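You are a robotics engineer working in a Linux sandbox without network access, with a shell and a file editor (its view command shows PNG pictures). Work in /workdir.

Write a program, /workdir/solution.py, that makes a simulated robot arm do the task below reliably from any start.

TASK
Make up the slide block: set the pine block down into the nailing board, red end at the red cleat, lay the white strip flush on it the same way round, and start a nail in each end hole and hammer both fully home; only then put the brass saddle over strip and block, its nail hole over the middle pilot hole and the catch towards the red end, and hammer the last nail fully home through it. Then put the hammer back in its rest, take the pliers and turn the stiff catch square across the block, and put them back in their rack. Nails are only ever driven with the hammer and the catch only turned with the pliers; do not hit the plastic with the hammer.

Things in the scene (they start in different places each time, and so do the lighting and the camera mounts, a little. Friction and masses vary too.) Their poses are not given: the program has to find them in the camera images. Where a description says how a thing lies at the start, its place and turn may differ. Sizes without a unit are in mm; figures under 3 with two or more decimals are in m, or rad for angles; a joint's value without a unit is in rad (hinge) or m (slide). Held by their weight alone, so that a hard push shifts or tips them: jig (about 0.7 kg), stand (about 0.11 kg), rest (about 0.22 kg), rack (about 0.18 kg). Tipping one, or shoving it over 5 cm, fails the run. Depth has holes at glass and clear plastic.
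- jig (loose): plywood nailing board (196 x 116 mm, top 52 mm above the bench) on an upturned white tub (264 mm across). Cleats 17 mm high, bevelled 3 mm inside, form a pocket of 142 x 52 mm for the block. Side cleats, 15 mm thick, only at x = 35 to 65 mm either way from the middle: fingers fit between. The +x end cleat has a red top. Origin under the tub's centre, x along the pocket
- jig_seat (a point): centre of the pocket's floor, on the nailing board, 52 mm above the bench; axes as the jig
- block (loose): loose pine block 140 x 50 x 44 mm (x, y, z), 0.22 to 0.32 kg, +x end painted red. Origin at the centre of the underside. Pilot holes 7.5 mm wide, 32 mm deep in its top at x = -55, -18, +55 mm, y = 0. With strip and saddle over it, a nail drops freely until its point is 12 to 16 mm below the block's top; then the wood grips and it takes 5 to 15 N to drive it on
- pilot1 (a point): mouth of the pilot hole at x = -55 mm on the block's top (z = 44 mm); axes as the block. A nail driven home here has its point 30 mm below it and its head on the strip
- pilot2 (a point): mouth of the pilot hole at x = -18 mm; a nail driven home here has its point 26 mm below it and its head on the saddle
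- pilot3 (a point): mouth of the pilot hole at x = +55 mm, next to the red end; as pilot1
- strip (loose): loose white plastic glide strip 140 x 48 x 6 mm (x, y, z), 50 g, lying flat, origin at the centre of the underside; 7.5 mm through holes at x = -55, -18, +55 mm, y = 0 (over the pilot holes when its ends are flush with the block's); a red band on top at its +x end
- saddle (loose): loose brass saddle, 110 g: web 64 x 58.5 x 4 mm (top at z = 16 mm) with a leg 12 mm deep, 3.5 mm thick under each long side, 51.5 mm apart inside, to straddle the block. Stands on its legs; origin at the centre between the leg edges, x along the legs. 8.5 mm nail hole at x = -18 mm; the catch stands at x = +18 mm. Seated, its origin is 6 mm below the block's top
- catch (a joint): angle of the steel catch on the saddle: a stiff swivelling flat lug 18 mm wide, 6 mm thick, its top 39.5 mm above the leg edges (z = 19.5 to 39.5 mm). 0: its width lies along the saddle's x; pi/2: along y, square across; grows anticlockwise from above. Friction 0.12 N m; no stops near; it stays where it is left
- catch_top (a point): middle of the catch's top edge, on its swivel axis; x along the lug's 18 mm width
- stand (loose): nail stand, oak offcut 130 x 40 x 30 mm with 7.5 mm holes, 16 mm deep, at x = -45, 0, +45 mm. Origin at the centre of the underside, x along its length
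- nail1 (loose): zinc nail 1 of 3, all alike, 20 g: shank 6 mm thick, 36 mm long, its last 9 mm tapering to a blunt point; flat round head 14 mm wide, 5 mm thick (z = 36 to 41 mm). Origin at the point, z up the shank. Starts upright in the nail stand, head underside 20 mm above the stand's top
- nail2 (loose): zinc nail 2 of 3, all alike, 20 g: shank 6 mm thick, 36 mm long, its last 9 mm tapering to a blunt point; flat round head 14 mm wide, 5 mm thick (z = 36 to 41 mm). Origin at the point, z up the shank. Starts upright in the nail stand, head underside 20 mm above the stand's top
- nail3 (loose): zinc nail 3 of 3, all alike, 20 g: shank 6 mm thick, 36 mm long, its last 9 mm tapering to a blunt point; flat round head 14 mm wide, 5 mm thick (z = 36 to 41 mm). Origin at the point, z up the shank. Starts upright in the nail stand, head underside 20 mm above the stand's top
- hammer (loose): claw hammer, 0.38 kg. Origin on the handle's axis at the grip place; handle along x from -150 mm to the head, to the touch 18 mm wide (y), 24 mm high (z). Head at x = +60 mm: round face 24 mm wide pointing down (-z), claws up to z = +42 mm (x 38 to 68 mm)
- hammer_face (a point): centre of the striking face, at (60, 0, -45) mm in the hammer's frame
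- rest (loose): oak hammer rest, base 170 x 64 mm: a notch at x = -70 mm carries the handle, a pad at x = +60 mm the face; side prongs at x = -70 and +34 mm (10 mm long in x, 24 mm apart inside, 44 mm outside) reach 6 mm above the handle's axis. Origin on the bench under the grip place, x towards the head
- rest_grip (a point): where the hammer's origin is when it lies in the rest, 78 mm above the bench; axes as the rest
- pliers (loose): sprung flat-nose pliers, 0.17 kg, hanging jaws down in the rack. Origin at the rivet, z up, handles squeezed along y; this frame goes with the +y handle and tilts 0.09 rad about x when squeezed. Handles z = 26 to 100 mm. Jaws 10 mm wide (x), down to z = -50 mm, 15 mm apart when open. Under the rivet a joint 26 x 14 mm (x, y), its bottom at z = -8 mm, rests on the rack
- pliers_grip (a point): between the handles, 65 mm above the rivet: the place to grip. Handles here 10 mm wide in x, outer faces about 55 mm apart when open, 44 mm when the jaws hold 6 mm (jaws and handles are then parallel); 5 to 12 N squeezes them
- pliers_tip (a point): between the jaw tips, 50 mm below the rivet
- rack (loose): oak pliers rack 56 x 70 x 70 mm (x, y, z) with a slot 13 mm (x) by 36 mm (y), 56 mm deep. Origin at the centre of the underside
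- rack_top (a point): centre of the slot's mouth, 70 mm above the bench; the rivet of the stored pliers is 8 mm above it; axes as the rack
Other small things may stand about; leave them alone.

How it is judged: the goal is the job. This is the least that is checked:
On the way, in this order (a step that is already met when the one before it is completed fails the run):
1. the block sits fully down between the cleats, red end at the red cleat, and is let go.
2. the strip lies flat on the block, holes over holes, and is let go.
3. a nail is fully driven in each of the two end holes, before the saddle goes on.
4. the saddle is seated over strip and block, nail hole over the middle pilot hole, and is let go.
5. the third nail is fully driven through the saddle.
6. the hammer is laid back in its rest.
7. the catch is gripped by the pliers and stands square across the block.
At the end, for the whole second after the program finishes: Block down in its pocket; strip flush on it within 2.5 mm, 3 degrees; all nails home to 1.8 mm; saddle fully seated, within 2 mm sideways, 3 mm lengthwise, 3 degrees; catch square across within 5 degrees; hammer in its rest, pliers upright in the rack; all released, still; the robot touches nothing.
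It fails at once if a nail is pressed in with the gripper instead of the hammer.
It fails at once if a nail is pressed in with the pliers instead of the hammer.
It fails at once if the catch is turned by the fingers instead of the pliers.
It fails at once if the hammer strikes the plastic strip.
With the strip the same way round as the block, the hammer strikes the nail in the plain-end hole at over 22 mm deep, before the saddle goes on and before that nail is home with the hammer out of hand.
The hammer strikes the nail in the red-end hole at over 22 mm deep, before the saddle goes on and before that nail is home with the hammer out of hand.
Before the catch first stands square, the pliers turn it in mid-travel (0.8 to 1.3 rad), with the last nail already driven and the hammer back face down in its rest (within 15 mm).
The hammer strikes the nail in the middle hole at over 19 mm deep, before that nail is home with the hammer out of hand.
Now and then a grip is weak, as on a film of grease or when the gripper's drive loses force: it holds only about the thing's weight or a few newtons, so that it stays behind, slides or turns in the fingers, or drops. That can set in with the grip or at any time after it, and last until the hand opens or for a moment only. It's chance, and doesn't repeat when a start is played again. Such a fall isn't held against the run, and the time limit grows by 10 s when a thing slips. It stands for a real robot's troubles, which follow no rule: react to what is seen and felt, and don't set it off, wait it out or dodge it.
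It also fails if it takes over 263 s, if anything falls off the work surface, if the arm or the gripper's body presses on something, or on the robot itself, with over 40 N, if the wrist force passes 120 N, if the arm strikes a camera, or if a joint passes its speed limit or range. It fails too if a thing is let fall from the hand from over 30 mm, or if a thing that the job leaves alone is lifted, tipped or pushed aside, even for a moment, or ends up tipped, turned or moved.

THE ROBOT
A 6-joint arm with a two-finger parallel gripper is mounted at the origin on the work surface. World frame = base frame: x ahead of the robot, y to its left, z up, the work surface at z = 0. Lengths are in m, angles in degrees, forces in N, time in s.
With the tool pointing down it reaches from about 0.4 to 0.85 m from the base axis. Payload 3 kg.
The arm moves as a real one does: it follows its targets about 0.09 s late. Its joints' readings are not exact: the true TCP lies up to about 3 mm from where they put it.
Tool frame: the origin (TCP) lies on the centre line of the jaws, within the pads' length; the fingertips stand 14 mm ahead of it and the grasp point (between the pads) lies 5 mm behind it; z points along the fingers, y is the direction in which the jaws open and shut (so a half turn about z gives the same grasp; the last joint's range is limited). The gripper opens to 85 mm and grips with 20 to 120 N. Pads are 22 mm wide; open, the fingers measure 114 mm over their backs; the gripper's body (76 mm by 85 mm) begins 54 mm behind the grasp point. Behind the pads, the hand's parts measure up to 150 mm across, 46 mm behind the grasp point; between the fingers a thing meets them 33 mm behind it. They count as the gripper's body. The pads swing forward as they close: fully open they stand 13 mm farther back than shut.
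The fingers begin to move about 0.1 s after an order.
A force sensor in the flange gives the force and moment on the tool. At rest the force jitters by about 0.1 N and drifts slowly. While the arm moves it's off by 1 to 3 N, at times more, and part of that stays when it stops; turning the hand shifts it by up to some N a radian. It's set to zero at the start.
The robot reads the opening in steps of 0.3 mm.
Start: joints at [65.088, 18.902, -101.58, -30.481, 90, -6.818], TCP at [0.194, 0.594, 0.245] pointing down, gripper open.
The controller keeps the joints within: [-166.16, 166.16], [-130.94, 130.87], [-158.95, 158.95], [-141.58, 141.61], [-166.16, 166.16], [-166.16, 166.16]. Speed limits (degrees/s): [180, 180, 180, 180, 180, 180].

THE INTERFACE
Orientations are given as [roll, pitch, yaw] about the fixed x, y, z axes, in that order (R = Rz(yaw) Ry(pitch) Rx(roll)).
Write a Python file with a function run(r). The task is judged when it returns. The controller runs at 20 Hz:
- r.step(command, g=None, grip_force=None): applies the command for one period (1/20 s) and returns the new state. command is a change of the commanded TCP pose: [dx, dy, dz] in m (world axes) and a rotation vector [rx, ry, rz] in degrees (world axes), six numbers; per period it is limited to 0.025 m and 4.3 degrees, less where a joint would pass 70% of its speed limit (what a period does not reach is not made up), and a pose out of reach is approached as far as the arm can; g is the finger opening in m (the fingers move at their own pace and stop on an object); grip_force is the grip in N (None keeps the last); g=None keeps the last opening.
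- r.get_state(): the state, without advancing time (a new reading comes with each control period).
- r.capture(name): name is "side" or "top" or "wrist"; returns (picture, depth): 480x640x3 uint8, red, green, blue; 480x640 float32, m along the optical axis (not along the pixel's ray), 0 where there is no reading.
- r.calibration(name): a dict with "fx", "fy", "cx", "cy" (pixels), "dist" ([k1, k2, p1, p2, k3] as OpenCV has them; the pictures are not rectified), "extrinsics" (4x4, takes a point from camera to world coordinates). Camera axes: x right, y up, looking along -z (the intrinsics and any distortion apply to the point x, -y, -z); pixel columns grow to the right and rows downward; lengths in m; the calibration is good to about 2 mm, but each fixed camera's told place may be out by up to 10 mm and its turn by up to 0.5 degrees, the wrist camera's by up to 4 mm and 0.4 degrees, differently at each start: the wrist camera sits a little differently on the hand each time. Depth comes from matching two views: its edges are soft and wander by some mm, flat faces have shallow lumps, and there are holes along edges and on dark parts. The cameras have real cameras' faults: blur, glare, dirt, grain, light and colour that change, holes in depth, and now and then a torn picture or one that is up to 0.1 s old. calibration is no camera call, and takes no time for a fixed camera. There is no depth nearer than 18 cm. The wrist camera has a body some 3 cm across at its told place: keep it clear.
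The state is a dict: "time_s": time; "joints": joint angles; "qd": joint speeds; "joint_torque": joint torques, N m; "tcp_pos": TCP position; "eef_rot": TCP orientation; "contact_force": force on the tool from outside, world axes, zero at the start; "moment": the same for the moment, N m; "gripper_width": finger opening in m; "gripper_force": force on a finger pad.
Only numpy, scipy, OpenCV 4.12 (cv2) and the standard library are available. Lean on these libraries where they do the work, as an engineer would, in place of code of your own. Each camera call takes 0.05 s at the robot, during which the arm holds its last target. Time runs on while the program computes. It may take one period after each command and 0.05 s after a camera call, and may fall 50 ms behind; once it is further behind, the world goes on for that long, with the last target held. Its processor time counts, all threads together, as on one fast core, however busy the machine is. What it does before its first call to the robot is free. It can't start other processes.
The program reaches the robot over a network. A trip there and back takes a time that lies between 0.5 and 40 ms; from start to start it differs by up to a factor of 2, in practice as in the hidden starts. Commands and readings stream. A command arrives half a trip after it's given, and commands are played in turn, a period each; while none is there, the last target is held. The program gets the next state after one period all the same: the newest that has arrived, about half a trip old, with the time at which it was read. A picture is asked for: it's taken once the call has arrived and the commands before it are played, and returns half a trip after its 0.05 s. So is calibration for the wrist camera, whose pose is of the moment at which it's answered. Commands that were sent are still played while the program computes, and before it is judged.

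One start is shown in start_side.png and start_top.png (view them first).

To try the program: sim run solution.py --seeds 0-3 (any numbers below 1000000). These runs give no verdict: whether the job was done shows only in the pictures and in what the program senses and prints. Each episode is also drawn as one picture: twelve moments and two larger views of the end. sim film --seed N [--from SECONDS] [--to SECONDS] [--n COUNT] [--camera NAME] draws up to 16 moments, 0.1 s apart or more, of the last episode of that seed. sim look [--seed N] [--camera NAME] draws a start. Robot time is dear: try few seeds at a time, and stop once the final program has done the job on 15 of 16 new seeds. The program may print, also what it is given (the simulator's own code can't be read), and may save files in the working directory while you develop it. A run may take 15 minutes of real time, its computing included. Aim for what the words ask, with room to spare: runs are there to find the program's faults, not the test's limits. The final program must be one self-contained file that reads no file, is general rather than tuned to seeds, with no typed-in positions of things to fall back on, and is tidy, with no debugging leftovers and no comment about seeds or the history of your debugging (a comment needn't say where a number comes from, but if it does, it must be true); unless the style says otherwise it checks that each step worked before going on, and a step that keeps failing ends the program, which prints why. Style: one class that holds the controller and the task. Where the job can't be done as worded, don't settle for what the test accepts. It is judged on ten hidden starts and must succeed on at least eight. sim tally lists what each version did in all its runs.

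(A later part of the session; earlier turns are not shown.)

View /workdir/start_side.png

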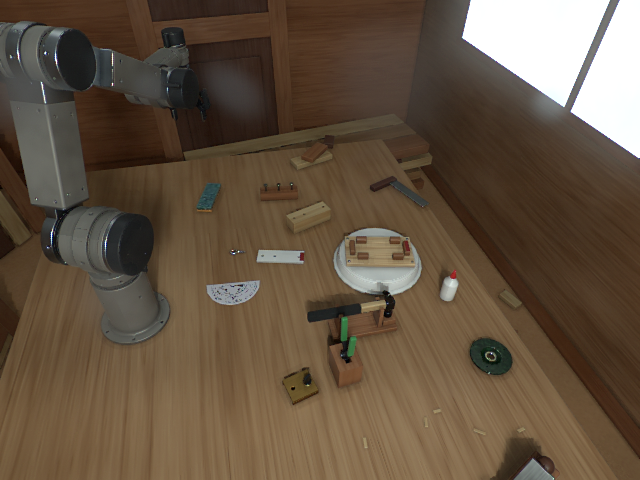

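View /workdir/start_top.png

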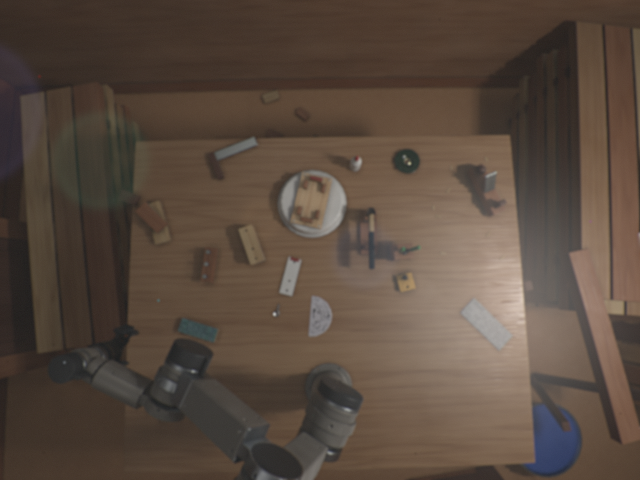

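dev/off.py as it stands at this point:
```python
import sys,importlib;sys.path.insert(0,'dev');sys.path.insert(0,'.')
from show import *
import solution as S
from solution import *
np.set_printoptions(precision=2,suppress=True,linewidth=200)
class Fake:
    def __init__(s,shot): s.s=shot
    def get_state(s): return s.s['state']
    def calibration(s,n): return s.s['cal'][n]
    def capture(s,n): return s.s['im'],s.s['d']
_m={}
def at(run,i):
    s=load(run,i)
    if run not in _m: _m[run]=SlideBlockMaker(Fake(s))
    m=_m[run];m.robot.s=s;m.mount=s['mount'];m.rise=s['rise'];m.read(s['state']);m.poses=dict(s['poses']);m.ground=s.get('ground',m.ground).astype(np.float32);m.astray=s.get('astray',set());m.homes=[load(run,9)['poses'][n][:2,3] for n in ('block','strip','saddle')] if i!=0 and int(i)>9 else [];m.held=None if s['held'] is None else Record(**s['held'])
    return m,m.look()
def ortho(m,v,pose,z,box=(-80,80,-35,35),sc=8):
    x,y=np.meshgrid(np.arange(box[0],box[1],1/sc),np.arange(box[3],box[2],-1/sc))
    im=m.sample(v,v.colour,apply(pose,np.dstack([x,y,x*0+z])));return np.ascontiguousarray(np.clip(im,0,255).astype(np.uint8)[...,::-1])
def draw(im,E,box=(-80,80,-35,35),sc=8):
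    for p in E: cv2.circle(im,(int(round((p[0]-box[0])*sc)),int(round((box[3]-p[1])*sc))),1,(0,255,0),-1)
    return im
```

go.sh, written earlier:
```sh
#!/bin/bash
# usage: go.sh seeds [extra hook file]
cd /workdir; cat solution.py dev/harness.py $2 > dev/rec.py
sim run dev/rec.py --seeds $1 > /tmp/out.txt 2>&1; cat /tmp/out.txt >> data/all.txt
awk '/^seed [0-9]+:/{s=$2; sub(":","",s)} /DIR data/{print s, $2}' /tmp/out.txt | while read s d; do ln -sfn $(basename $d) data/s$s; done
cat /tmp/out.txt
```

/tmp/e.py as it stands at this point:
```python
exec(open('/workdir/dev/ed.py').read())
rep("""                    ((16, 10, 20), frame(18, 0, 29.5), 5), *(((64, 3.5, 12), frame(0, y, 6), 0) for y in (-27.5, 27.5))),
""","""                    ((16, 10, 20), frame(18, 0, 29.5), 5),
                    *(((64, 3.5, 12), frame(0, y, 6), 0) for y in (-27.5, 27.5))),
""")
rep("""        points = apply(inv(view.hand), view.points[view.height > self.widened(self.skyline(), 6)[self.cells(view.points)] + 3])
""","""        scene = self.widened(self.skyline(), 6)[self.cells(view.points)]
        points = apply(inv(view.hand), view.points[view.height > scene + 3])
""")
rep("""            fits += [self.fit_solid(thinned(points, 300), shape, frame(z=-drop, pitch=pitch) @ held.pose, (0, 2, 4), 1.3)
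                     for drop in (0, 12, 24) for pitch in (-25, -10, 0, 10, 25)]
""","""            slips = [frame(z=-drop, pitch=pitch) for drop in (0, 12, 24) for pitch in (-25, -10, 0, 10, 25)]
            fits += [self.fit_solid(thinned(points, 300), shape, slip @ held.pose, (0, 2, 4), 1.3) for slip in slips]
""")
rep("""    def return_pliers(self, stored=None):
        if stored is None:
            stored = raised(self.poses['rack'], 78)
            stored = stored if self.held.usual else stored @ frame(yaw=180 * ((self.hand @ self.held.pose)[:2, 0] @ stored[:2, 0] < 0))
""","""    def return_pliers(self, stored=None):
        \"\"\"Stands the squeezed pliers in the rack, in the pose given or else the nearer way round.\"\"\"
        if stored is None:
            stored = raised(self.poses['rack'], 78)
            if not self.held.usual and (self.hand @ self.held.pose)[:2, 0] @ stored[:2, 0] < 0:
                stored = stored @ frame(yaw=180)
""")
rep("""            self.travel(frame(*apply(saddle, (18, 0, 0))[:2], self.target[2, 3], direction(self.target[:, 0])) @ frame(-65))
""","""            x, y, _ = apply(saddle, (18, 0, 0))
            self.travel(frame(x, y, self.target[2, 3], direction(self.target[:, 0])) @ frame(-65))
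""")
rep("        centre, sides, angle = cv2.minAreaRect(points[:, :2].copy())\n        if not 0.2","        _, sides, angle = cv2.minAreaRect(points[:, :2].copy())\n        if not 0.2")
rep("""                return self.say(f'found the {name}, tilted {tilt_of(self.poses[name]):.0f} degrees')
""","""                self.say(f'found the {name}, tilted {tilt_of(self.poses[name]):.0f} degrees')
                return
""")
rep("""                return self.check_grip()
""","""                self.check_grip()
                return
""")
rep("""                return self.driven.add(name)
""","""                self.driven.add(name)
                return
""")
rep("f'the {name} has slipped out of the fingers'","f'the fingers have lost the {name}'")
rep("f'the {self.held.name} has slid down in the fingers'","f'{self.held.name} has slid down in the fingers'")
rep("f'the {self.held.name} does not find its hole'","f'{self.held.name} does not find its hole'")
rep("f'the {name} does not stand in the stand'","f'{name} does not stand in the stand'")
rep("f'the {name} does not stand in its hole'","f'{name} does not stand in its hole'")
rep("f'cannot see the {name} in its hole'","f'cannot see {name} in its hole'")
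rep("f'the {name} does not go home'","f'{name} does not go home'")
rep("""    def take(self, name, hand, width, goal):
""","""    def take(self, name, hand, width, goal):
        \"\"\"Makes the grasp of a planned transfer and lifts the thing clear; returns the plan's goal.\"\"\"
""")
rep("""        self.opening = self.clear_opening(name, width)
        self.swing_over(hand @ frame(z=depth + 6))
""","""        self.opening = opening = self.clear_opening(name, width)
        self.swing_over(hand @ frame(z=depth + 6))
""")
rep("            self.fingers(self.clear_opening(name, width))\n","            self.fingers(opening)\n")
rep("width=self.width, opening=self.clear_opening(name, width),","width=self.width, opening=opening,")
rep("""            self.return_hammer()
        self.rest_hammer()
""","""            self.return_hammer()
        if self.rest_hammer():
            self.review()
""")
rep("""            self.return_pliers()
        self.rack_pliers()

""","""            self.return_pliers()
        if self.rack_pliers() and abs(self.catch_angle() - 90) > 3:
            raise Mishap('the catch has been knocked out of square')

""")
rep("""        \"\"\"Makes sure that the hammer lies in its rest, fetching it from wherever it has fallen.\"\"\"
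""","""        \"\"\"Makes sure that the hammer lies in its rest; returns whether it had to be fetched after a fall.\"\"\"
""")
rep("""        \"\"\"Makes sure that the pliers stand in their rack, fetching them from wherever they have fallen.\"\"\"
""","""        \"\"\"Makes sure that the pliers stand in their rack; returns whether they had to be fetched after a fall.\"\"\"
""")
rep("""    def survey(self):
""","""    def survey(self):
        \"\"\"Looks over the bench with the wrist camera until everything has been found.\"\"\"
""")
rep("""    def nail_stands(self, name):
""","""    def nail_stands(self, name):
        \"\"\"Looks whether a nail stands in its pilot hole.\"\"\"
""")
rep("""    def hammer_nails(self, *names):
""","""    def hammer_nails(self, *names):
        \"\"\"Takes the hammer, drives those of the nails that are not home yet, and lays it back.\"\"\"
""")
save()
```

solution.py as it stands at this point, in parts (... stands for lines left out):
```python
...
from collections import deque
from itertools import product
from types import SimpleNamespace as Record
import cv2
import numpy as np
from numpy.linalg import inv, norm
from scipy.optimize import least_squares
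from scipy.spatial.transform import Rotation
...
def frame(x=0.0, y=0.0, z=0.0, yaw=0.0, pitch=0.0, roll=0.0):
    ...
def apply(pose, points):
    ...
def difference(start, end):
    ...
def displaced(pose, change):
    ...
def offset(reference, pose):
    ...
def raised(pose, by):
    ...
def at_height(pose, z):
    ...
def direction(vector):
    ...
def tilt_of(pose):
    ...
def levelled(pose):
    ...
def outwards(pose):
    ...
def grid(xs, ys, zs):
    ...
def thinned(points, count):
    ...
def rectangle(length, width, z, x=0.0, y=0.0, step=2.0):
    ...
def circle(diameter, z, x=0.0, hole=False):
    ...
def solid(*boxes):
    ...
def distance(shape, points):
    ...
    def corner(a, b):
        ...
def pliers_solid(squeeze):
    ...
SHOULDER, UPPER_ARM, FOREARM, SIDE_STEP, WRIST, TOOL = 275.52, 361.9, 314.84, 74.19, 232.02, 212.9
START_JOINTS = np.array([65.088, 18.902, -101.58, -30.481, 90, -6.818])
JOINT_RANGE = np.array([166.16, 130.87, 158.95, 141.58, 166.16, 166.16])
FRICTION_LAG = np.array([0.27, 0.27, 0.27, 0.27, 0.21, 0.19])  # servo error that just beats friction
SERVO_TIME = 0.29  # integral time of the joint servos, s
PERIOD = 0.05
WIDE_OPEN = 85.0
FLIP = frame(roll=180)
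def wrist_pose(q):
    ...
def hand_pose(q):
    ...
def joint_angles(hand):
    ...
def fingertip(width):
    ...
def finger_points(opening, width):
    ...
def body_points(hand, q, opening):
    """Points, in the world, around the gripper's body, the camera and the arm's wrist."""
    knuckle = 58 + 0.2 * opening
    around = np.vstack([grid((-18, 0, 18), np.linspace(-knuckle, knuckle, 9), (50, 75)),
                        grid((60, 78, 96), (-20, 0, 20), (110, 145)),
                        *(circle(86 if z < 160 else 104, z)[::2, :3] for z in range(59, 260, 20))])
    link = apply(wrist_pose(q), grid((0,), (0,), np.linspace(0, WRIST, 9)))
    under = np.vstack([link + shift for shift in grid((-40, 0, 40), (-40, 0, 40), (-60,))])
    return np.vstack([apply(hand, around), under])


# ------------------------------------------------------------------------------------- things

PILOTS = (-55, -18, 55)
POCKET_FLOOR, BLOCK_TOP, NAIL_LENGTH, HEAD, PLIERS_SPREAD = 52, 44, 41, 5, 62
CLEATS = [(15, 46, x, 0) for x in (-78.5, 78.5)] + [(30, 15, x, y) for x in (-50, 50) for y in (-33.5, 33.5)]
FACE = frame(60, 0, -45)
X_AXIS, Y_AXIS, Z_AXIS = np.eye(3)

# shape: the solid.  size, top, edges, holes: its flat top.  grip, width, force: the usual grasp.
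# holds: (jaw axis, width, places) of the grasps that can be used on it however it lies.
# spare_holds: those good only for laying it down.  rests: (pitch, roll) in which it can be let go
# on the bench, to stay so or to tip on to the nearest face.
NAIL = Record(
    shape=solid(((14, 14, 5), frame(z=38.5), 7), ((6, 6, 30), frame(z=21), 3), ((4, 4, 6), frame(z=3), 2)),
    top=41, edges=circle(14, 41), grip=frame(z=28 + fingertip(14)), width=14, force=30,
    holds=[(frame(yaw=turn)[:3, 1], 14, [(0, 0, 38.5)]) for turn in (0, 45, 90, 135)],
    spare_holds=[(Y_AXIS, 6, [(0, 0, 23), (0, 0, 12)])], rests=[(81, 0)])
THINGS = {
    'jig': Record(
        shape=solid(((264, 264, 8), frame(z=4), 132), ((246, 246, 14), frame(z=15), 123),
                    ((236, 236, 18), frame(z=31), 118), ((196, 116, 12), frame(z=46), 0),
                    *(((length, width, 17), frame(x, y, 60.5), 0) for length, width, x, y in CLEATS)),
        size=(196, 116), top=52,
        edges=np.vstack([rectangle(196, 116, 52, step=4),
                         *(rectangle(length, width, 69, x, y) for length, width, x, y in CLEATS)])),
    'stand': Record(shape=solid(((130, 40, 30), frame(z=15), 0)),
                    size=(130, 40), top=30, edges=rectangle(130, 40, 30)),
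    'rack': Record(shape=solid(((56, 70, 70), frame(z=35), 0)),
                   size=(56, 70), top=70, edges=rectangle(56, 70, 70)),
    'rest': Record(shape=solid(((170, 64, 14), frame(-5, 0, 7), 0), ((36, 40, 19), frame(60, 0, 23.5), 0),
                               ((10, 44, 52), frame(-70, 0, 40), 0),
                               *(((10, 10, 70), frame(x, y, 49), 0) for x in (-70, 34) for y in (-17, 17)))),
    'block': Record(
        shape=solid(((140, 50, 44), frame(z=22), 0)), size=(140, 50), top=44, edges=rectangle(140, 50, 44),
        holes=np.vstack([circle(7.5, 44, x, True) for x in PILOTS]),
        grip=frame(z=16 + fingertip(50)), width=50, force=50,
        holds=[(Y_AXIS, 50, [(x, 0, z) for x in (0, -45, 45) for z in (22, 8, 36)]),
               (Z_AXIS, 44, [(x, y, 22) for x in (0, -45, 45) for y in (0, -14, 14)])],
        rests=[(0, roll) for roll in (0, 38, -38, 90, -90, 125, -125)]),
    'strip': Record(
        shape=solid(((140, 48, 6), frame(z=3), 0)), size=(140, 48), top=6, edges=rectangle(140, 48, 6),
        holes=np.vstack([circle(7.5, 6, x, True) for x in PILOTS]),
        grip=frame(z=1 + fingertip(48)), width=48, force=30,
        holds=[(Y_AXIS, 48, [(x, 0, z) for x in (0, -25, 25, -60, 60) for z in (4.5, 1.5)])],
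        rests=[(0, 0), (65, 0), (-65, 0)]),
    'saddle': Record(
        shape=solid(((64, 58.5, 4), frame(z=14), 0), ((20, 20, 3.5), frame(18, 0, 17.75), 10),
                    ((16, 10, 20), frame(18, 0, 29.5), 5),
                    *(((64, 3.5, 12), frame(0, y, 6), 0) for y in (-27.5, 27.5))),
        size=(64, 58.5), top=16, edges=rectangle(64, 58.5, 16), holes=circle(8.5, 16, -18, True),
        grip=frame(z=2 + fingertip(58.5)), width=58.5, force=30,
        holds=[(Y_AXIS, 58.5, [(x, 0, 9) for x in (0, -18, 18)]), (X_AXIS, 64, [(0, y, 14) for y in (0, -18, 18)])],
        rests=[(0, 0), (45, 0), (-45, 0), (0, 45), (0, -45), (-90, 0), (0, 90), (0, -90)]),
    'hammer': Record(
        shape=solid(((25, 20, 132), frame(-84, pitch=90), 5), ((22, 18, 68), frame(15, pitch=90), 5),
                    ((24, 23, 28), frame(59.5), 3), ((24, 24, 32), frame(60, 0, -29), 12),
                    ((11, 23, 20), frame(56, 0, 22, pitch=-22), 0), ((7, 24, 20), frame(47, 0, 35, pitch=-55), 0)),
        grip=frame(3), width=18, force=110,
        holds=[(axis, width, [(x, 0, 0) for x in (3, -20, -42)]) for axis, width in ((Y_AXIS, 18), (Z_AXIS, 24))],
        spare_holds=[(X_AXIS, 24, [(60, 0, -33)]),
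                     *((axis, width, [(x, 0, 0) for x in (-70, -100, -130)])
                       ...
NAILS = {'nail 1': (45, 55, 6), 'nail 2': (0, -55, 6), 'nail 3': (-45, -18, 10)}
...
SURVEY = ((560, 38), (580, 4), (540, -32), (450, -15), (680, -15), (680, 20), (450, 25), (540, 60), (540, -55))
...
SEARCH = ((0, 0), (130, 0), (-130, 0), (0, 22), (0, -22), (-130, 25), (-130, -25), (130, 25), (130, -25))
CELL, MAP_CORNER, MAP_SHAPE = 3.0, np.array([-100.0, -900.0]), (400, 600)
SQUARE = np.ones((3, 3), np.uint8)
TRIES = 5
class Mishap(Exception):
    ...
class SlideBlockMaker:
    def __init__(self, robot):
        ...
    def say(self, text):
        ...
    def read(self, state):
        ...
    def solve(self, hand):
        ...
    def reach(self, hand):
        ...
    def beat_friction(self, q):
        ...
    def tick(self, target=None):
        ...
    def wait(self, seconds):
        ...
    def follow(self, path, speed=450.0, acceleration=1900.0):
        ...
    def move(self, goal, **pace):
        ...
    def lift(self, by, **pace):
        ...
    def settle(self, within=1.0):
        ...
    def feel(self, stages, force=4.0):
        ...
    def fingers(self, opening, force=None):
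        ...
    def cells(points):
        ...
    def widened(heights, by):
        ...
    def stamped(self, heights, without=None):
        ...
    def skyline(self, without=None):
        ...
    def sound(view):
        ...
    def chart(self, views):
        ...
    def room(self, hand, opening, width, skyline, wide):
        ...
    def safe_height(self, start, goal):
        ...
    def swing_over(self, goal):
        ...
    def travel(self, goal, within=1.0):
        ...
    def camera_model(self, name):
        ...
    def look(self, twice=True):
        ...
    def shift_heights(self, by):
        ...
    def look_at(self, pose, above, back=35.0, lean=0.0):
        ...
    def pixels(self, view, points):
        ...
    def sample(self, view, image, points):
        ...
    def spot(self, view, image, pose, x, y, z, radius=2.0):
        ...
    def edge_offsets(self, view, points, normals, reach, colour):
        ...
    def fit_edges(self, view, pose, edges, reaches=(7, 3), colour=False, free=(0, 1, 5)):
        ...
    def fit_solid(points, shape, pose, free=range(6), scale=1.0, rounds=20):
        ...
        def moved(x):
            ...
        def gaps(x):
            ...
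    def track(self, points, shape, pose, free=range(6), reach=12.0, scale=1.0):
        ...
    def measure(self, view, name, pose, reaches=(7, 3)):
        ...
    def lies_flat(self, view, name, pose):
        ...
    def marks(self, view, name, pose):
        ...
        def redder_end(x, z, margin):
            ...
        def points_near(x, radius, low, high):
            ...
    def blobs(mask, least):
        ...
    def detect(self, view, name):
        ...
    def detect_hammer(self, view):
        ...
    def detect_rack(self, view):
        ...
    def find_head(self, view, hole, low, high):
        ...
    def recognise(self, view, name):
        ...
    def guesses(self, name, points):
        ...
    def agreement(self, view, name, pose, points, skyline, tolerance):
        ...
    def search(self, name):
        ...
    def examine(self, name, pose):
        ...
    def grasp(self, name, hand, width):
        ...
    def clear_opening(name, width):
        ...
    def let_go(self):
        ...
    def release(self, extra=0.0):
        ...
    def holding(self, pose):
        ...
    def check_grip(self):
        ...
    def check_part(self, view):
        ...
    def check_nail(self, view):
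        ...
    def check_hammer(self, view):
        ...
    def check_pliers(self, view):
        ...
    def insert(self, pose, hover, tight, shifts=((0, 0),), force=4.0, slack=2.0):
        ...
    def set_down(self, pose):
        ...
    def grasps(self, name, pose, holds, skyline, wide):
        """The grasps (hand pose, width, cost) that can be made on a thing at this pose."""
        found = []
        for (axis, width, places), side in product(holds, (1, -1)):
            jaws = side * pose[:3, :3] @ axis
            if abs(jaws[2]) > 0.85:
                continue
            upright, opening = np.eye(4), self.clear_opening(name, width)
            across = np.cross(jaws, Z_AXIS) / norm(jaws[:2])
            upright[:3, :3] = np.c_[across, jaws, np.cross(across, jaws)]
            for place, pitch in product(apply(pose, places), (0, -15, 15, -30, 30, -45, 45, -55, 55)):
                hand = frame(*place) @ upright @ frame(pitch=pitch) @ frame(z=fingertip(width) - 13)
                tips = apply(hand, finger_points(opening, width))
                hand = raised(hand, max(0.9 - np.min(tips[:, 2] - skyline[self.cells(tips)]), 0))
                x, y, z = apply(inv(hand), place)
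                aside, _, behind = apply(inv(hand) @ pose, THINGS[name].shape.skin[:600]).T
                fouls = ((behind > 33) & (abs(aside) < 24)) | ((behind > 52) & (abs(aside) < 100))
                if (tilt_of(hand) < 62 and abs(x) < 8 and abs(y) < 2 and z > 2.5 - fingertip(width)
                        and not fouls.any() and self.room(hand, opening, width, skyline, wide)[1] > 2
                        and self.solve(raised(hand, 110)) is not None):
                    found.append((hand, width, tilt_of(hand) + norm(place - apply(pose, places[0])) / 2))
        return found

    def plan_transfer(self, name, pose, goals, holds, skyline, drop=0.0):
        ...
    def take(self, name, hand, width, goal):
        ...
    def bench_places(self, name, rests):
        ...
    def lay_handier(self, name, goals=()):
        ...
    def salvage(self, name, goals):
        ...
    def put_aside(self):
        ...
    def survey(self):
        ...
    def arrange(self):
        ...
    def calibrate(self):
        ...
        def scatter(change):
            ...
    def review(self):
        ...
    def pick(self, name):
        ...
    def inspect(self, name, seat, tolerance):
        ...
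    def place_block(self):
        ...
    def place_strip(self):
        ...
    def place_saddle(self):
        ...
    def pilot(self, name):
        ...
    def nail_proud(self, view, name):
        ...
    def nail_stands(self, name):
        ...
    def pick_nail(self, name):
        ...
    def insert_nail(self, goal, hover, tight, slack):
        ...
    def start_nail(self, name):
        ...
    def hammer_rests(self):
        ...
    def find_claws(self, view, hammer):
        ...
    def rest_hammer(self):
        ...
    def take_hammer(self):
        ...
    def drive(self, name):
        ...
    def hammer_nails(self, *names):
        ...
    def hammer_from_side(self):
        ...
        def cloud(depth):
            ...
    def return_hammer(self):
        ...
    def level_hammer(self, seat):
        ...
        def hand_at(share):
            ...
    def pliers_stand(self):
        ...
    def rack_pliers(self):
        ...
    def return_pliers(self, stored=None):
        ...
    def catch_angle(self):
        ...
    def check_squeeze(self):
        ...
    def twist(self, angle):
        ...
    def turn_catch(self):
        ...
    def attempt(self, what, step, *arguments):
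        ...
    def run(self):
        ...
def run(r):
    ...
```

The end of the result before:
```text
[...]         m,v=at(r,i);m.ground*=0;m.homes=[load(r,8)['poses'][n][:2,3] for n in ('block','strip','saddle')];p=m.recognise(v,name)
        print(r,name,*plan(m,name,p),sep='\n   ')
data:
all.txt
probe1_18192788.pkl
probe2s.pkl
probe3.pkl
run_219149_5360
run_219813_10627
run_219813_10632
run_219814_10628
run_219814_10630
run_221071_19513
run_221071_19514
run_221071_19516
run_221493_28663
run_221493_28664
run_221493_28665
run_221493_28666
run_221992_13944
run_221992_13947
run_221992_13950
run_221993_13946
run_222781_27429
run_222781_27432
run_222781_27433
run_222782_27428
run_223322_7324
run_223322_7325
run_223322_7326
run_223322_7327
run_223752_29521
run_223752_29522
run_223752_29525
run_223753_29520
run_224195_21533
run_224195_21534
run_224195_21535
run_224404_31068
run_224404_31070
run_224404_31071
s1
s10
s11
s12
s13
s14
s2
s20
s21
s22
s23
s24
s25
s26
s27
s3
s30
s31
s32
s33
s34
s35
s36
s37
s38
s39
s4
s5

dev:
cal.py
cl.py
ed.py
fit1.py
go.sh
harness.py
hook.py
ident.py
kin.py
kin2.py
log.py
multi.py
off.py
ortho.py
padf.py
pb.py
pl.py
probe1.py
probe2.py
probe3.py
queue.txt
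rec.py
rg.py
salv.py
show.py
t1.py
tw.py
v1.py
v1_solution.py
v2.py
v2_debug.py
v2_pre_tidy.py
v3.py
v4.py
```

```bash
cd /workdir && cat dev/harness.py; sed -n 1,40p dev/show.py; sim look --seed 106 --camera top; sim --help
```

```text

# ---------------- development recorder (not part of the solution)
import os as _os, time as _time, pickle as _pickle, sys as _sys, traceback as _tb
_plain_run = run
class _Rec:
    def __init__(s, r):
        s.r = r; s.dir = f'data/run_{int(_time.time())%1000000}_{_os.getpid()}'; _os.makedirs(s.dir); s.n = 0; s.log = []; s.last = None; s.m = None; s.cal = {}
    def _tag(s):
        f = _sys._getframe(2); o = []
        while f:
            if f.f_code.co_name not in ('run', 'tick', 'wait', '<lambda>', '<listcomp>') and 'self' in f.f_locals and isinstance(f.f_locals['self'], SlideBlockMaker): o.append(f.f_code.co_name)
            f = f.f_back
        return '/'.join(o[::-1])
    def get_state(s): s.last = s.r.get_state(); return s.last
    def calibration(s, n): s.cal[n] = s.r.calibration(n); return s.cal[n]
    def step(s, c, g=None, f=None):
        s.last = s.r.step(c, g, f); s.log.append((s._tag(), s.m.target.copy(), s.m.rise, g, f, s.last)); return s.last
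    def capture(s, n):
        im, d = s.r.capture(n); m = s.m
        if m is None: s.first = d; return im, d
        s.last = s.r.get_state()
        _pickle.dump(dict(name=n, im=im, d=(d * 20000).clip(0, 65535).astype(np.uint16), state=s.last, tag=s._tag(), mount=m.mount.copy(), rise=m.rise, cal=s.cal,
                          poses={k: v.copy() for k, v in m.poses.items()}, astray=set(m.astray), ground=m.ground.astype(np.float16), first=s.first if n == 'side' else None, start=getattr(m, 'hammer_at_start', None), held=None if m.held is None else dict(vars(m.held))), open(f'{s.dir}/{s.n:03d}.pkl', 'wb'))
        s.n += 1; return im, d
def run(r):
    np.set_printoptions(suppress=True, linewidth=200)
    rec = _Rec(r); print('DIR', rec.dir)
    m = SlideBlockMaker(rec); rec.m = m
    if '_hook' in globals(): _hook(m, rec)
    try: m.run()
    except Exception: _tb.print_exc(file=_sys.stdout)
    finally: _pickle.dump(rec.log, open(f'{rec.dir}/log.pkl', 'wb'))
import pickle,sys,glob,cv2,numpy as np
def load(run,i):
    s=pickle.load(open(f'data/{run}/{int(i):03d}.pkl','rb'));s['d']=s['d'].astype(np.float32)/20000;return s
if __name__=='__main__':
    run=sys.argv[1]
    if len(sys.argv)==2:
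        for i in range(len(glob.glob(f'data/{run}/[0-9]*.pkl'))):
            s=load(run,i);print(i,round(s['state']['time_s'],1),s['tag'],s['held'] and s['held']['name'])
    else:
        ims=[]
        for a in sys.argv[2:]:
            s=load(run,a.rstrip('dz'));im=s['im'][...,::-1].copy()
            if 'd' in a:
                d=s['d'];im=cv2.applyColorMap(np.clip((d-.17)/(np.percentile(d[d>0],98)-.16 if (d>0).any() else 1)*255,0,255).astype(np.uint8),cv2.COLORMAP_TURBO);im[d==0]=0
            if 'z' in a: im=cv2.resize(im[150:390,170:490],(640,480),interpolation=cv2.INTER_CUBIC)
            cv2.putText(im,f"{a} {s['state']['time_s']:.1f}s",(5,20),0,.7,(0,255,0),2);ims.append(im)
        c=3 if len(ims)>4 else 2
        while len(ims)%c: ims.append(ims[0]*0)
        cv2.imwrite('/tmp/a.png',np.vstack([np.hstack(ims[i:i+c]) for i in range(0,len(ims),c)]))
picture: /workdir/pics/look_14.png
usage: sim [-h] {run,look,film,tally} ...

positional arguments:
  {run,look,film,tally}

options:
  -h, --help            show this help message and exit
```

View /workdir/pics/look_14.png

```bash
cd /workdir && cat > dev/hook_survey.py <<'EOF'

def _hook(m, rec):
    def short():
        m.survey(); m.look(twice=False)
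        print({k: (v[:2, 3].round(), round(direction(v[:, 0]))) for k, v in m.poses.items()})
    m.run = short
EOF
dev/go.sh 106 dev/hook_survey.py; python3 dev/show.py s106
```

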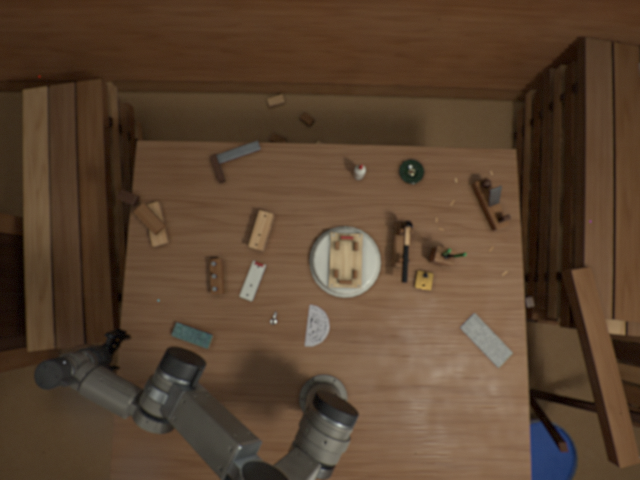

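```text
seed 106: ran (6.38 s, 0.09 s of it while the program computed)
  peaks (forces smoothed over 0.04 s; joint_speed as a share of its limit): {'wrist_N': 1.41, 'joint_speed': 0.27}
  printed:
    DIR data/run_225637_28726
    {'block': (array([598., 242.]), -15), 'strip': (array([415., 273.]), -19), 'stand': (array([428., 403.]), 5), 'hammer': (array([ 564., -282.]), -4), 'jig': (array([501., -70.]), -2), 'saddle': (array([ 432., -363.]), -11), 'rack': (array([ 519., -425.]), -15), 'rest': (array([ 564., -282.]), -4), 'pliers': (array([ 519., -425.]), -15), 'nail 1': (array([472., 407.]), 5), 'nail 2': (array([428., 403.]), 5), 'nail 3': (array([383., 399.]), 5)}
seed 106 drawn, picture: /workdir/pics/film_46_106.png
1 run
0 1.7 survey/look None
1 1.8 survey/look None
2 3.2 survey/look None
3 3.3 survey/look None
4 4.8 survey/look None
5 4.9 survey/look None
6 5.1 look None
```

```bash
cd /workdir && cat > dev/cr.py <<'EOF'
import sys,glob,os;sys.path.insert(0,'dev')
from off import *
rows=[]
for d in sorted(glob.glob('data/s[0-9]*'),key=lambda x:int(x[6:])):
    run=d[5:]
    n=len(glob.glob(d+'/[0-9]*.pkl'))
    for i in range(min(n,16)):
        s=load(run,i)
        if 'poses' in s and 'saddle' in s['poses'] and 'rack' in s['poses'] and 'hammer' in s['poses'] and isinstance(s['poses']['saddle'],np.ndarray):
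            P=s['poses'];f=lambda k:'%s %5.0f %5.0f %4.0f'%(k[:6],P[k][0,3],P[k][1,3],direction(P[k][:,0]))
            print(run.ljust(5),' | '.join(f(k) for k in ('saddle','hammer','rack','jig','block','strip','stand')));break
EOF
python3 dev/cr.py
cat > dev/c2.py <<'EOF'
import sys;sys.path.insert(0,'dev')
from off import *
m,v=at('s106',6);m.ground=load('s106',6)['ground'].astype(np.float32)
sky=m.skyline('saddle');P=m.poses['saddle']
for k in ('hammer','rack','jig'):print(k,offset(P,m.poses[k]))
im=np.clip(sky*1.5,0,255).astype(np.uint8);im=cv2.applyColorMap(im,cv2.COLORMAP_TURBO)
g=cv2.applyColorMap(np.clip(m.ground*1.5,0,255).astype(np.uint8),cv2.COLORMAP_TURBO)
h=P@THINGS['saddle'].grip;q=m.solve(h);b=body_points(h,q,71.5);w=m.widened(sky,6)
cl=b[:,2]-w[m.cells(b)]
for p,c in zip(b,cl):
    if c<3:print(apply(inv(h),p),c)
out=[]
for I in (im,g):
    i,j=m.cells(P[:3,3]);I=cv2.resize(I[i-60:i+60,j-60:j+60],None,fx=6,fy=6,interpolation=cv2.INTER_NEAREST)
    for p in np.vstack([apply(P,THINGS['saddle'].shape.skin[:300])]):
        a,c=m.cells(p);cv2.circle(I,(int(c-j+60)*6+3,int(a-i+60)*6+3),1,(0,255,255),-1)
    for p,k in zip(b,cl):
        a,c=m.cells(p);cv2.circle(I,(int(c-j+60)*6+3,int(a-i+60)*6+3),2,(0,0,255) if k<0 else (255,255,255),-1)
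    out.append(I[::-1,::-1])
cv2.imwrite('/tmp/a.png',np.hstack(out))
EOF
python3 dev/c2.py
```

View /tmp/a.png

```text
s1    saddle   359  -328    1 | hammer   543  -244    1 | rack   506  -390   -0 | jig   644    29   15 | block   445   209    5 | strip   634   220   13 | stand   420   463   -0
s2    saddle   320  -378   -7 | hammer   535  -226    0 | rack   479  -419   -7 | jig   497   -24  -15 | block   552   176  -21 | strip   345   241  -10 | stand   553   390  -10
s4    saddle   511  -315  -17 | hammer   493  -104    2 | rack   661  -251  -13 | jig   575   102  -15 | block   407   351   -4 | strip   608   310    8 | stand   505   448    8
s10   saddle   484  -301   31 | hammer   389  -194   -4 | rack   544  -428   -4 | jig   511    64  -13 | block   426   284   23 | strip   611   342   -0 | stand   497   423    5
s11   saddle   327  -295    3 | hammer   552  -234   -4 | rack   472  -475    6 | jig   453    24  -17 | block   335   319  -15 | strip   678   165   -9 | stand   514   346   -7
s12   saddle   524  -315   15 | hammer   458  -131    6 | rack   645  -290    8 | jig   684    22  -12 | block   483   227  -10 | strip   673   209   12 | stand   580   330    0
s13   saddle   480  -463  -25 | hammer   392  -188   -3 | rack   544  -254    3 | jig   642   -54   -9 | block   399   263  -18 | strip   654   243    8 | stand   538   314   -4
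s14   saddle   415  -462  -15 | hammer   414  -291   -5 | rack   588  -384  -10 | jig   697    -6   12 | block   518   177   14 | strip   621   267  -18 | stand   457   418   17
s20   saddle   434  -408   10 | hammer   451  -226   -5 | rack   607  -338    4 | jig   541    68    0 | block   541   349   22 | strip   369   218  -10 | stand   389   386    9
s21   saddle   354  -302   27 | hammer   616  -243   -5 | rack   582  -361   -4 | jig   532   -26  -15 | block   540   207  -32 | strip   402   355    5 | stand   436   442    9
s22   saddle   375  -366   10 | hammer   474  -265   -6 | rack   490  -446   17 | jig   499   -62    5 | block   418   293   21 | strip   540   208   -9 | stand   504   402  -14
s23   saddle   419  -288   -0 | hammer   448  -161   -1 | rack   510  -457    7 | jig   691     4  -14 | block   467   223  -26 | strip   614   347    4 | stand   472   420   14
s24   saddle   505  -467   14 | hammer   511  -211   -4 | rack   513  -353  -10 | jig   503     4   -0 | block   643   207  -39 | strip   353   248   -7 | stand   532   420   -8
s25   saddle   352  -236   12 | hammer   524  -291    0 | rack   547  -419   12 | jig   663   -99   -5 | block   526   217    8 | strip   401   299   18 | stand   400   422   -8
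s26   saddle   346  -319   -5 | hammer   569  -238   -5 | rack   505  -399   -9 | jig   659   -43    7 | block   475   247  -25 | strip   683   161  -28 | stand   440   408   20
s27   saddle   347  -428   -6 | hammer   531  -114   -0 | rack   625  -330   10 | jig   475   104   -7 | block   560   321  -26 | strip   701   171  -28 | stand   416   437   13
s30   saddle   351  -364   20 | hammer   487  -214   -5 | rack   531  -358  -12 | jig   587   -36    3 | block   538   287  -20 | strip   421   185    1 | stand   504   400   -1
s31   saddle   379  -376  -21 | hammer   597  -293    2 | rack   525  -408  -15 | jig   587   -81   -2 | block   480   200  -14 | strip   693   126   14 | stand   525   378    5
s32   saddle   358  -361   -9 | hammer   443  -120   -2 | rack   544  -342   -9 | jig   668   -65   -7 | block   534   172   -4 | strip   380   332   18 | stand   539   401   15
s33   saddle   475  -384   14 | hammer   496  -198    4 | rack   567  -360    3 | jig   469    -5   -9 | block   422   325   18 | strip   633   136  -23 | stand   549   418  -18
s34   saddle   567  -382   18 | hammer   415  -258   -6 | rack   611  -265    2 | jig   594   -24    5 | block   596   240    9 | strip   420   201   18 | stand   500   370   -8
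s35   saddle   373  -269  -11 | hammer   434  -139   -1 | rack   543  -259  -13 | jig   658   -64   15 | block   561   377   13 | strip   497   216   -5 | stand   430   478    1
s36   saddle   387  -423  -34 | hammer   459  -302    7 | rack   572  -408    1 | jig   662     2   -4 | block   501   348   29 | strip   656   198  -22 | stand   482   477    9
s37   saddle   442  -426  -16 | hammer   452  -312    3 | rack   633  -281   -6 | jig   477   -27    6 | block   597   158  -11 | strip   419   190   13 | stand   428   322   -3
s38   saddle   494  -400   -2 | hammer   411  -307    4 | rack   616  -359   -5 | jig   636  -130    4 | block   420   239   -4 | strip   597   155  -38 | stand   479   403   10
s39   saddle   460  -340    9 | hammer   464  -225   -1 | rack   484  -451   14 | jig   493   -40   -7 | block   604   186  -33 | strip   411   332   25 | stand   586   301  -19
s106  saddle   432  -363  -11 | hammer   564  -282   -4 | rack   519  -425  -15 | jig   501   -70   -2 | block   598   242  -15 | strip   415   273  -19 | stand   428   403    5
hammer [113.16 105.71  78.     0.     0.     7.8 ]
rack [ 96.79 -43.88   0.     0.     0.    -3.29]
jig [  8.79 300.73   0.     0.     0.     9.86]
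[-18.   72.3  50. ] -25.48794657658913
[-18.   72.3  75. ] -0.4879465765891382
[ 96. -20. 110.] -53.32814890813211
[ 96. -20. 145.] -18.328148908132107
```

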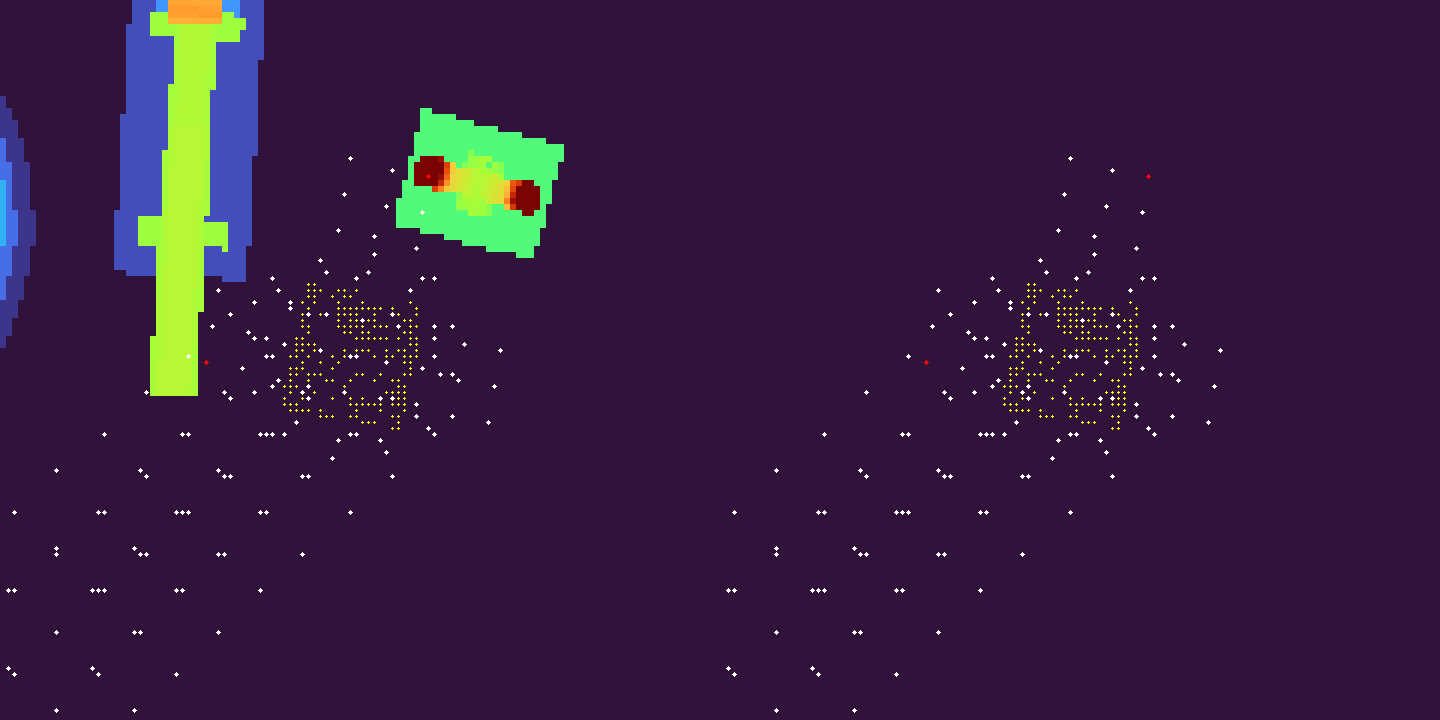

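```bash
cd /workdir && python3 dev/cr.py > /tmp/layouts.txt; cat > dev/mc.py <<'EOF'
import sys,re,time;sys.path.insert(0,'dev')
from off import *
from scipy.spatial import cKDTree
L=[]
for l in open('/tmp/layouts.txt'):
    t=l.replace('|','').split();L.append((t[0],{t[i]:tuple(map(float,t[i+1:i+4])) for i in range(1,len(t),4)}))
def out(name):
    if name=='jig': return circle(264,0)[:,:3].repeat(1,0) if 0 else np.c_[132*np.cos(np.linspace(0,6.3,200)),132*np.sin(np.linspace(0,6.3,200)),np.zeros(200)]
    if name=='handle': return rectangle(222,20,0,-39)[:,:3]
    if name=='hammer': return rectangle(170,64,0,-5)[:,:3]
    return rectangle(*THINGS[name].size,0)[:,:3]
O={n:out(n) for n in ('saddle','hammer','handle','rack','jig','block','strip','stand')}
def W(lay,n):
    x,y,a=lay['hammer' if n=='handle' else n];return apply(frame(x,y,0,a),O[n])[:,:2]
def gap(lay,a,b):
    A,B=W(lay,a),W(lay,b)
    if cv2.intersectConvexConvex(cv2.convexHull(A.astype(np.float32)),cv2.convexHull(B.astype(np.float32)))[0]>0: return 0
    return cKDTree(A).query(B)[0].min()
PAIRS=[('saddle','hammer'),('saddle','handle'),('saddle','rack'),('saddle','jig'),('rack','hammer'),('rack','handle'),('rack','jig'),('hammer','jig'),('handle','jig'),('block','strip'),('block','stand'),('strip','stand'),('block','jig'),('strip','jig'),('stand','jig')]
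if __name__=='__main__':
    for a,b in PAIRS: print(a,b,np.sort([gap(l,a,b) for _,l in L])[:8].round())
    for n in L[0][1]:
        A=np.array([l[n] for _,l in L]);print(n,A.min(0),A.max(0),norm(A[:,:2],axis=1).min().round(),norm(A[:,:2],axis=1).max().round())
EOF
python3 dev/mc.py
```

```text
saddle hammer [33. 34. 38. 40. 42. 44. 45. 49.]
saddle handle [20. 42. 48. 56. 56. 60. 60. 63.]
saddle rack [29. 38. 40. 44. 47. 55. 59. 60.]
saddle jig [134. 135. 140. 155. 156. 172. 172. 177.]
rack hammer [39. 44. 49. 49. 53. 56. 66. 70.]
rack handle [56. 61. 72. 72. 75. 78. 78. 86.]
rack jig [ 48.  54.  63.  74. 122. 131. 142. 160.]
hammer jig [15. 19. 21. 22. 30. 38. 38. 39.]
handle jig [29. 35. 43. 45. 52. 60. 60. 62.]
block strip [36. 37. 38. 43. 43. 47. 47. 50.]
block stand [32. 33. 41. 42. 46. 47. 47. 48.]
strip stand [30. 35. 37. 41. 45. 50. 51. 60.]
block jig [48. 49. 51. 73. 74. 75. 79. 86.]
strip jig [24. 26. 29. 32. 36. 40. 41. 41.]
stand jig [159. 175. 186. 188. 194. 200. 201. 207.]
saddle [ 320. -467.  -34.] [ 567. -236.   31.] 424.0 688.0
hammer [ 389. -312.   -6.] [ 616. -104.    7.] 435.0 665.0
rack [ 472. -475.  -15.] [ 661. -251.   17.] 600.0 713.0
jig [ 453. -130.  -17.] [697. 104.  15.] 454.0 697.0
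block [335. 158. -39.] [643. 377.  29.] 463.0 676.0
strip [345. 126. -38.] [701. 355.  25.] 421.0 722.0
stand [389. 301. -19.] [586. 478.  20.] 536.0 690.0
```

```bash
cd /workdir && cat > dev/mc2.py <<'EOF'
import sys,pickle;sys.path.insert(0,'dev')
from mc import *
rng=np.random.default_rng(1)
R=dict(jig=((450,700),(-130,110),17,(430,710)),hammer=((380,630),(-320,-100),8,(420,680)),rack=((460,680),(-480,-240),18,(580,720)),saddle=((310,580),(-480,-225),35,(415,700)),
 block=((330,660),(150,385),39,(430,700)),strip=((330,710),(120,365),39,(410,730)),stand=((380,600),(295,485),20,(500,700)))
def one():
    while True:
        lay={}
        for n,(X,Y,a,r) in R.items():
            for _ in range(200):
                lay[n]=(rng.uniform(*X),rng.uniform(*Y),rng.uniform(-a,a))
                if not r[0]<np.hypot(*lay[n][:2])<r[1]: continue
                if all(gap(lay,p,q)>=(14 if 'jig' in (p,q) else 25) for p,q in PAIRS if n in (p,q) and p in lay and q in lay): break
            else: break
        else:
            if gap(lay,'handle','jig')>5 and gap(lay,'rack','handle')>5: return lay
S=[one() for _ in range(400)]
pickle.dump(S,open('/tmp/lay.pkl','wb'))
for a,b in PAIRS[:3]: print(a,b,np.percentile([gap(l,a,b) for l in S],[1,2,4,8,15,30,50]).round(),np.percentile([gap(l,a,b) for _,l in L],[4,8,15,30,50]).round())
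EOF
python3 dev/mc2.py
cat > dev/mc3.py <<'EOF'
import sys,pickle,collections;sys.path.insert(0,'dev')
from mc import *
from multiprocessing import Pool
m,v=at('s106',6);m.ground=m.ground*0
def setup(lay):
    m.poses={n:frame(x,y,78*(n=='hammer'),a) for n,(x,y,a) in lay.items()};m.sightings={};m.arrange();m.held=None
def one(lay):
    setup(lay);res=[]
    for name in ('block','strip','saddle'):
        thing=THINGS[name];pose,skyline=m.poses[name],m.skyline(name)
        tips,body=m.room(pose@thing.grip,thing.width+13,thing.width,skyline,m.widened(skyline,6))
        r='usual'
        if body<-3 or tips<-.5:
            got=[];m.grasp=m.lift=lambda *a,**k:None;m.set_down=got.append;m.say=lambda t:None
            m.nudge_done=[]
            if hasattr(m,'push'): m.push=lambda *a:m.nudge_done.append(a)
            t0=time.process_time()
            try: m.lay_handier(name);r='nudged' if m.nudge_done else 'moved'
            except Mishap: r='FAIL'
        res.append(name+' '+r)
        m.poses[name]=raised(m.poses['jig'],dict(block=52,strip=96,saddle=90)[name])
        if name=='strip':
            for n,w,g in (('hammer',18,THINGS['hammer'].grip),('pliers',35,THINGS['pliers'].grip),*((k,14,NAIL.grip) for k in NAILS)):
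                sky=m.skyline(n);t,b=m.room(m.poses[n]@g,m.clear_opening(n,w),w,sky,sky)
                if b<0: res.append(n+' tight')
    return res
if __name__=='__main__':
    S=pickle.load(open('/tmp/lay.pkl','rb'))+[l for _,l in L]
    res=Pool(4).map(one,S)
    print(collections.Counter(x for r in res for x in r))
    for i,(l,r) in enumerate(zip(S,res)):
        if any('FAIL' in x or 'tight' in x for x in r): print(i,[x for x in r if 'usual' not in x],[round(gap(l,*p)) for p in PAIRS[:3]],round(gap(l,'rack','hammer')))
EOF
time python3 dev/mc3.py
```

```text
saddle hammer [26. 27. 31. 34. 42. 63. 93.] [34. 38. 42. 62. 96.]
saddle handle [  0.   0.   3.  25.  49.  72. 101.] [42. 48. 56. 64. 88.]
saddle rack [26. 27. 29. 35. 42. 65. 97.] [ 38.  40.  47.  66. 104.]
Counter({'block usual': 427, 'strip usual': 427, 'saddle usual': 338, 'saddle moved': 83, 'saddle FAIL': 6, 'hammer tight': 1})
14 ['saddle FAIL'] [43, 0, 275] 62
97 ['hammer tight'] [192, 193, 162] 25
122 ['saddle FAIL'] [26, 26, 39] 93
146 ['saddle FAIL'] [26, 0, 197] 58
195 ['saddle FAIL'] [32, 54, 40] 51
218 ['saddle FAIL'] [35, 0, 63] 49
426 ['saddle FAIL'] [33, 48, 38] 74

real	1m4.482s
user	4m14.802s
sys	0m0.301s
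```

```bash
cd /workdir && cp solution.py dev/v2_run100.py && cat > /tmp/e.py <<'EOF'
exec(open('/workdir/dev/ed.py').read())
rep("""        rests=[(0, 0), (45, 0), (-45, 0), (0, 45)""","""        spare_holds=[(frame(yaw=turn)[:3, 1], 58.5, [(x, 0, 9) for x in (0, -18, 18)]) for turn in (-11, 11)],
        rests=[(0, 0), (45, 0), (-45, 0), (0, 45)""")
rep("""        \"\"\"The grasps (hand pose, width, cost) that can be made on a thing at this pose.\"\"\"
        found = []
""","""        \"\"\"The grasps (hand pose, width, cost) that can be made on a thing at this pose.  Those that
        bring the hand close to something else come last.\"\"\"
        found, tight = [], self.widened(skyline, 3)
""")
rep("""                        and not fouls.any() and self.room(hand, opening, width, skyline, wide)[1] > 2
                        and self.solve(raised(hand, 110)) is not None):
                    found.append((hand, width, tilt_of(hand) + norm(place - apply(pose, places[0])) / 2))
""","""                        and not fouls.any() and self.room(hand, opening, width, skyline, tight)[1] > 2
                        and self.solve(raised(hand, 110)) is not None):
                    cramped = self.room(hand, opening, width, skyline, wide)[1] < 2
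                    found.append((hand, width, tilt_of(hand) + norm(place - apply(pose, places[0])) / 2 + 90 * cramped))
""")
save()
EOF
python3 /tmp/e.py; awk 'length>120{print FILENAME": "FNR}' solution.py; time python3 dev/mc3.py
cat > dev/c3.py <<'EOF'
import sys,time;sys.path.insert(0,'dev')
from off import *
m,v=at('s106',6);m.ground=load('s106',6)['ground'].astype(np.float32);m.sightings={};m.arrange()
P=m.poses['saddle'];sky=m.skyline('saddle');T=THINGS['saddle']
for h,w,c in sorted(m.grasps('saddle',P,T.holds+T.spare_holds,sky,m.widened(sky,9)),key=lambda g:g[2]):
    print(w,round(c),(inv(P)@h)[:3,3].round(),Rotation.from_matrix((inv(P)@h)[:3,:3]).as_euler('xyz',degrees=True).round(),[round(m.room(h,w+13,w,sky,m.widened(sky,k))[1]) for k in (0,3,6,9)])
m.grasp=lambda *a:print('grasp',a[1][:3,3],direction(a[1][:,0]),tilt_of(a[1]));m.lift=lambda *a,**k:None;m.set_down=lambda p:print('to',p[:3,3],direction(p[:,0]),tilt_of(p))
t=time.process_time();m.lay_handier('saddle');print(time.process_time()-t)
EOF
python3 dev/c3.py
```

```text
Counter({'block usual': 427, 'strip usual': 427, 'saddle usual': 338, 'saddle moved': 88, 'saddle FAIL': 1, 'hammer tight': 1})
14 ['saddle FAIL'] [43, 0, 275] 62
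97 ['hammer tight'] [192, 193, 162] 25
58.5 54 [-15.   1.  15.] [  0. -45.  11.] [7, 7, 7, 7]
58.5 54 [-15.   1.  15.] [   0.   45. -169.] [7, 7, 7, 7]
58.5 90 [ 0.  0. 10.] [  0.   0. 180.] [60, 60, -27, -30]
58.5 90 [ 0.  0. 10.] [  0.   0. 169.] [46, 46, -29, -30]
58.5 90 [ 0.  0. 10.] [ 0.  0. 11.] [60, 50, -29, -30]
58.5 90 [ 0.  0. 10.] [   0.    0. -169.] [60, 60, -29, -30]
58.5 99 [18.  0. 10.] [  0.   0. 180.] [46, 46, -24, -29]
64 99 [ 0. 18.  9.] [  0.   0. -90.] [59, 59, 54, -11]
64 99 [ 0. 18.  9.] [ 0.  0. 90.] [28, 28, 28, -11]
58.5 99 [18.  0. 10.] [  0.   0. 169.] [46, 46, -27, -30]
58.5 99 [18.  0. 10.] [ 0.  0. 11.] [50, 46, -54, -54]
58.5 99 [18.  0. 10.] [   0.    0. -169.] [60, 46, 46, -27]
58.5 105 [ 1.  0. 13.] [ -0. -15.  11.] [56, 56, -26, -30]
58.5 105 [ 1.  0. 13.] [   0.   15. -169.] [56, 56, -26, -30]
58.5 105 [-1.  0. 13.] [  0. -15. 180.] [40, 14, -17, -26]
58.5 114 [19.  0. 13.] [ -0. -15.  11.] [56, 56, -30, -30]
58.5 114 [19.  0. 13.] [   0.   15. -169.] [56, 56, 56, -21]
58.5 114 [19. -0. 13.] [  0. -15.  -0.] [56, 52, -32, -34]
58.5 114 [19. -0. 13.] [  0.  15. 180.] [56, 52, -32, -34]
58.5 120 [ 2.  0. 14.] [  0. -30.  11.] [44, 44, -29, -31]
58.5 120 [ 2.  0. 14.] [   0.   30. -169.] [44, 44, -29, -31]
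58.5 129 [-16.   0.  14.] [  0. -30.  11.] [44, 44, -22, -24]
58.5 129 [20.  0. 14.] [  0. -30.  11.] [44, 44, 44, -38]
58.5 129 [-16.   0.  14.] [   0.   30. -169.] [44, 44, -22, -24]
58.5 129 [20.  0. 14.] [   0.   30. -169.] [44, 44, 44, -38]
58.5 135 [ 3.  1. 15.] [  0. -45.  11.] [3, 3, -23, -27]
58.5 135 [ 3.  1. 15.] [   0.   45. -169.] [3, 3, -23, -27]
grasp [ 432.35 -363.     10.07] 168.57316587521134 0.0
to [ 432.35 -363.      0.  ] -70.01703910706475 0.0
0.4134524759999998

real	1m3.647s
user	4m10.569s
sys	0m0.595s
```

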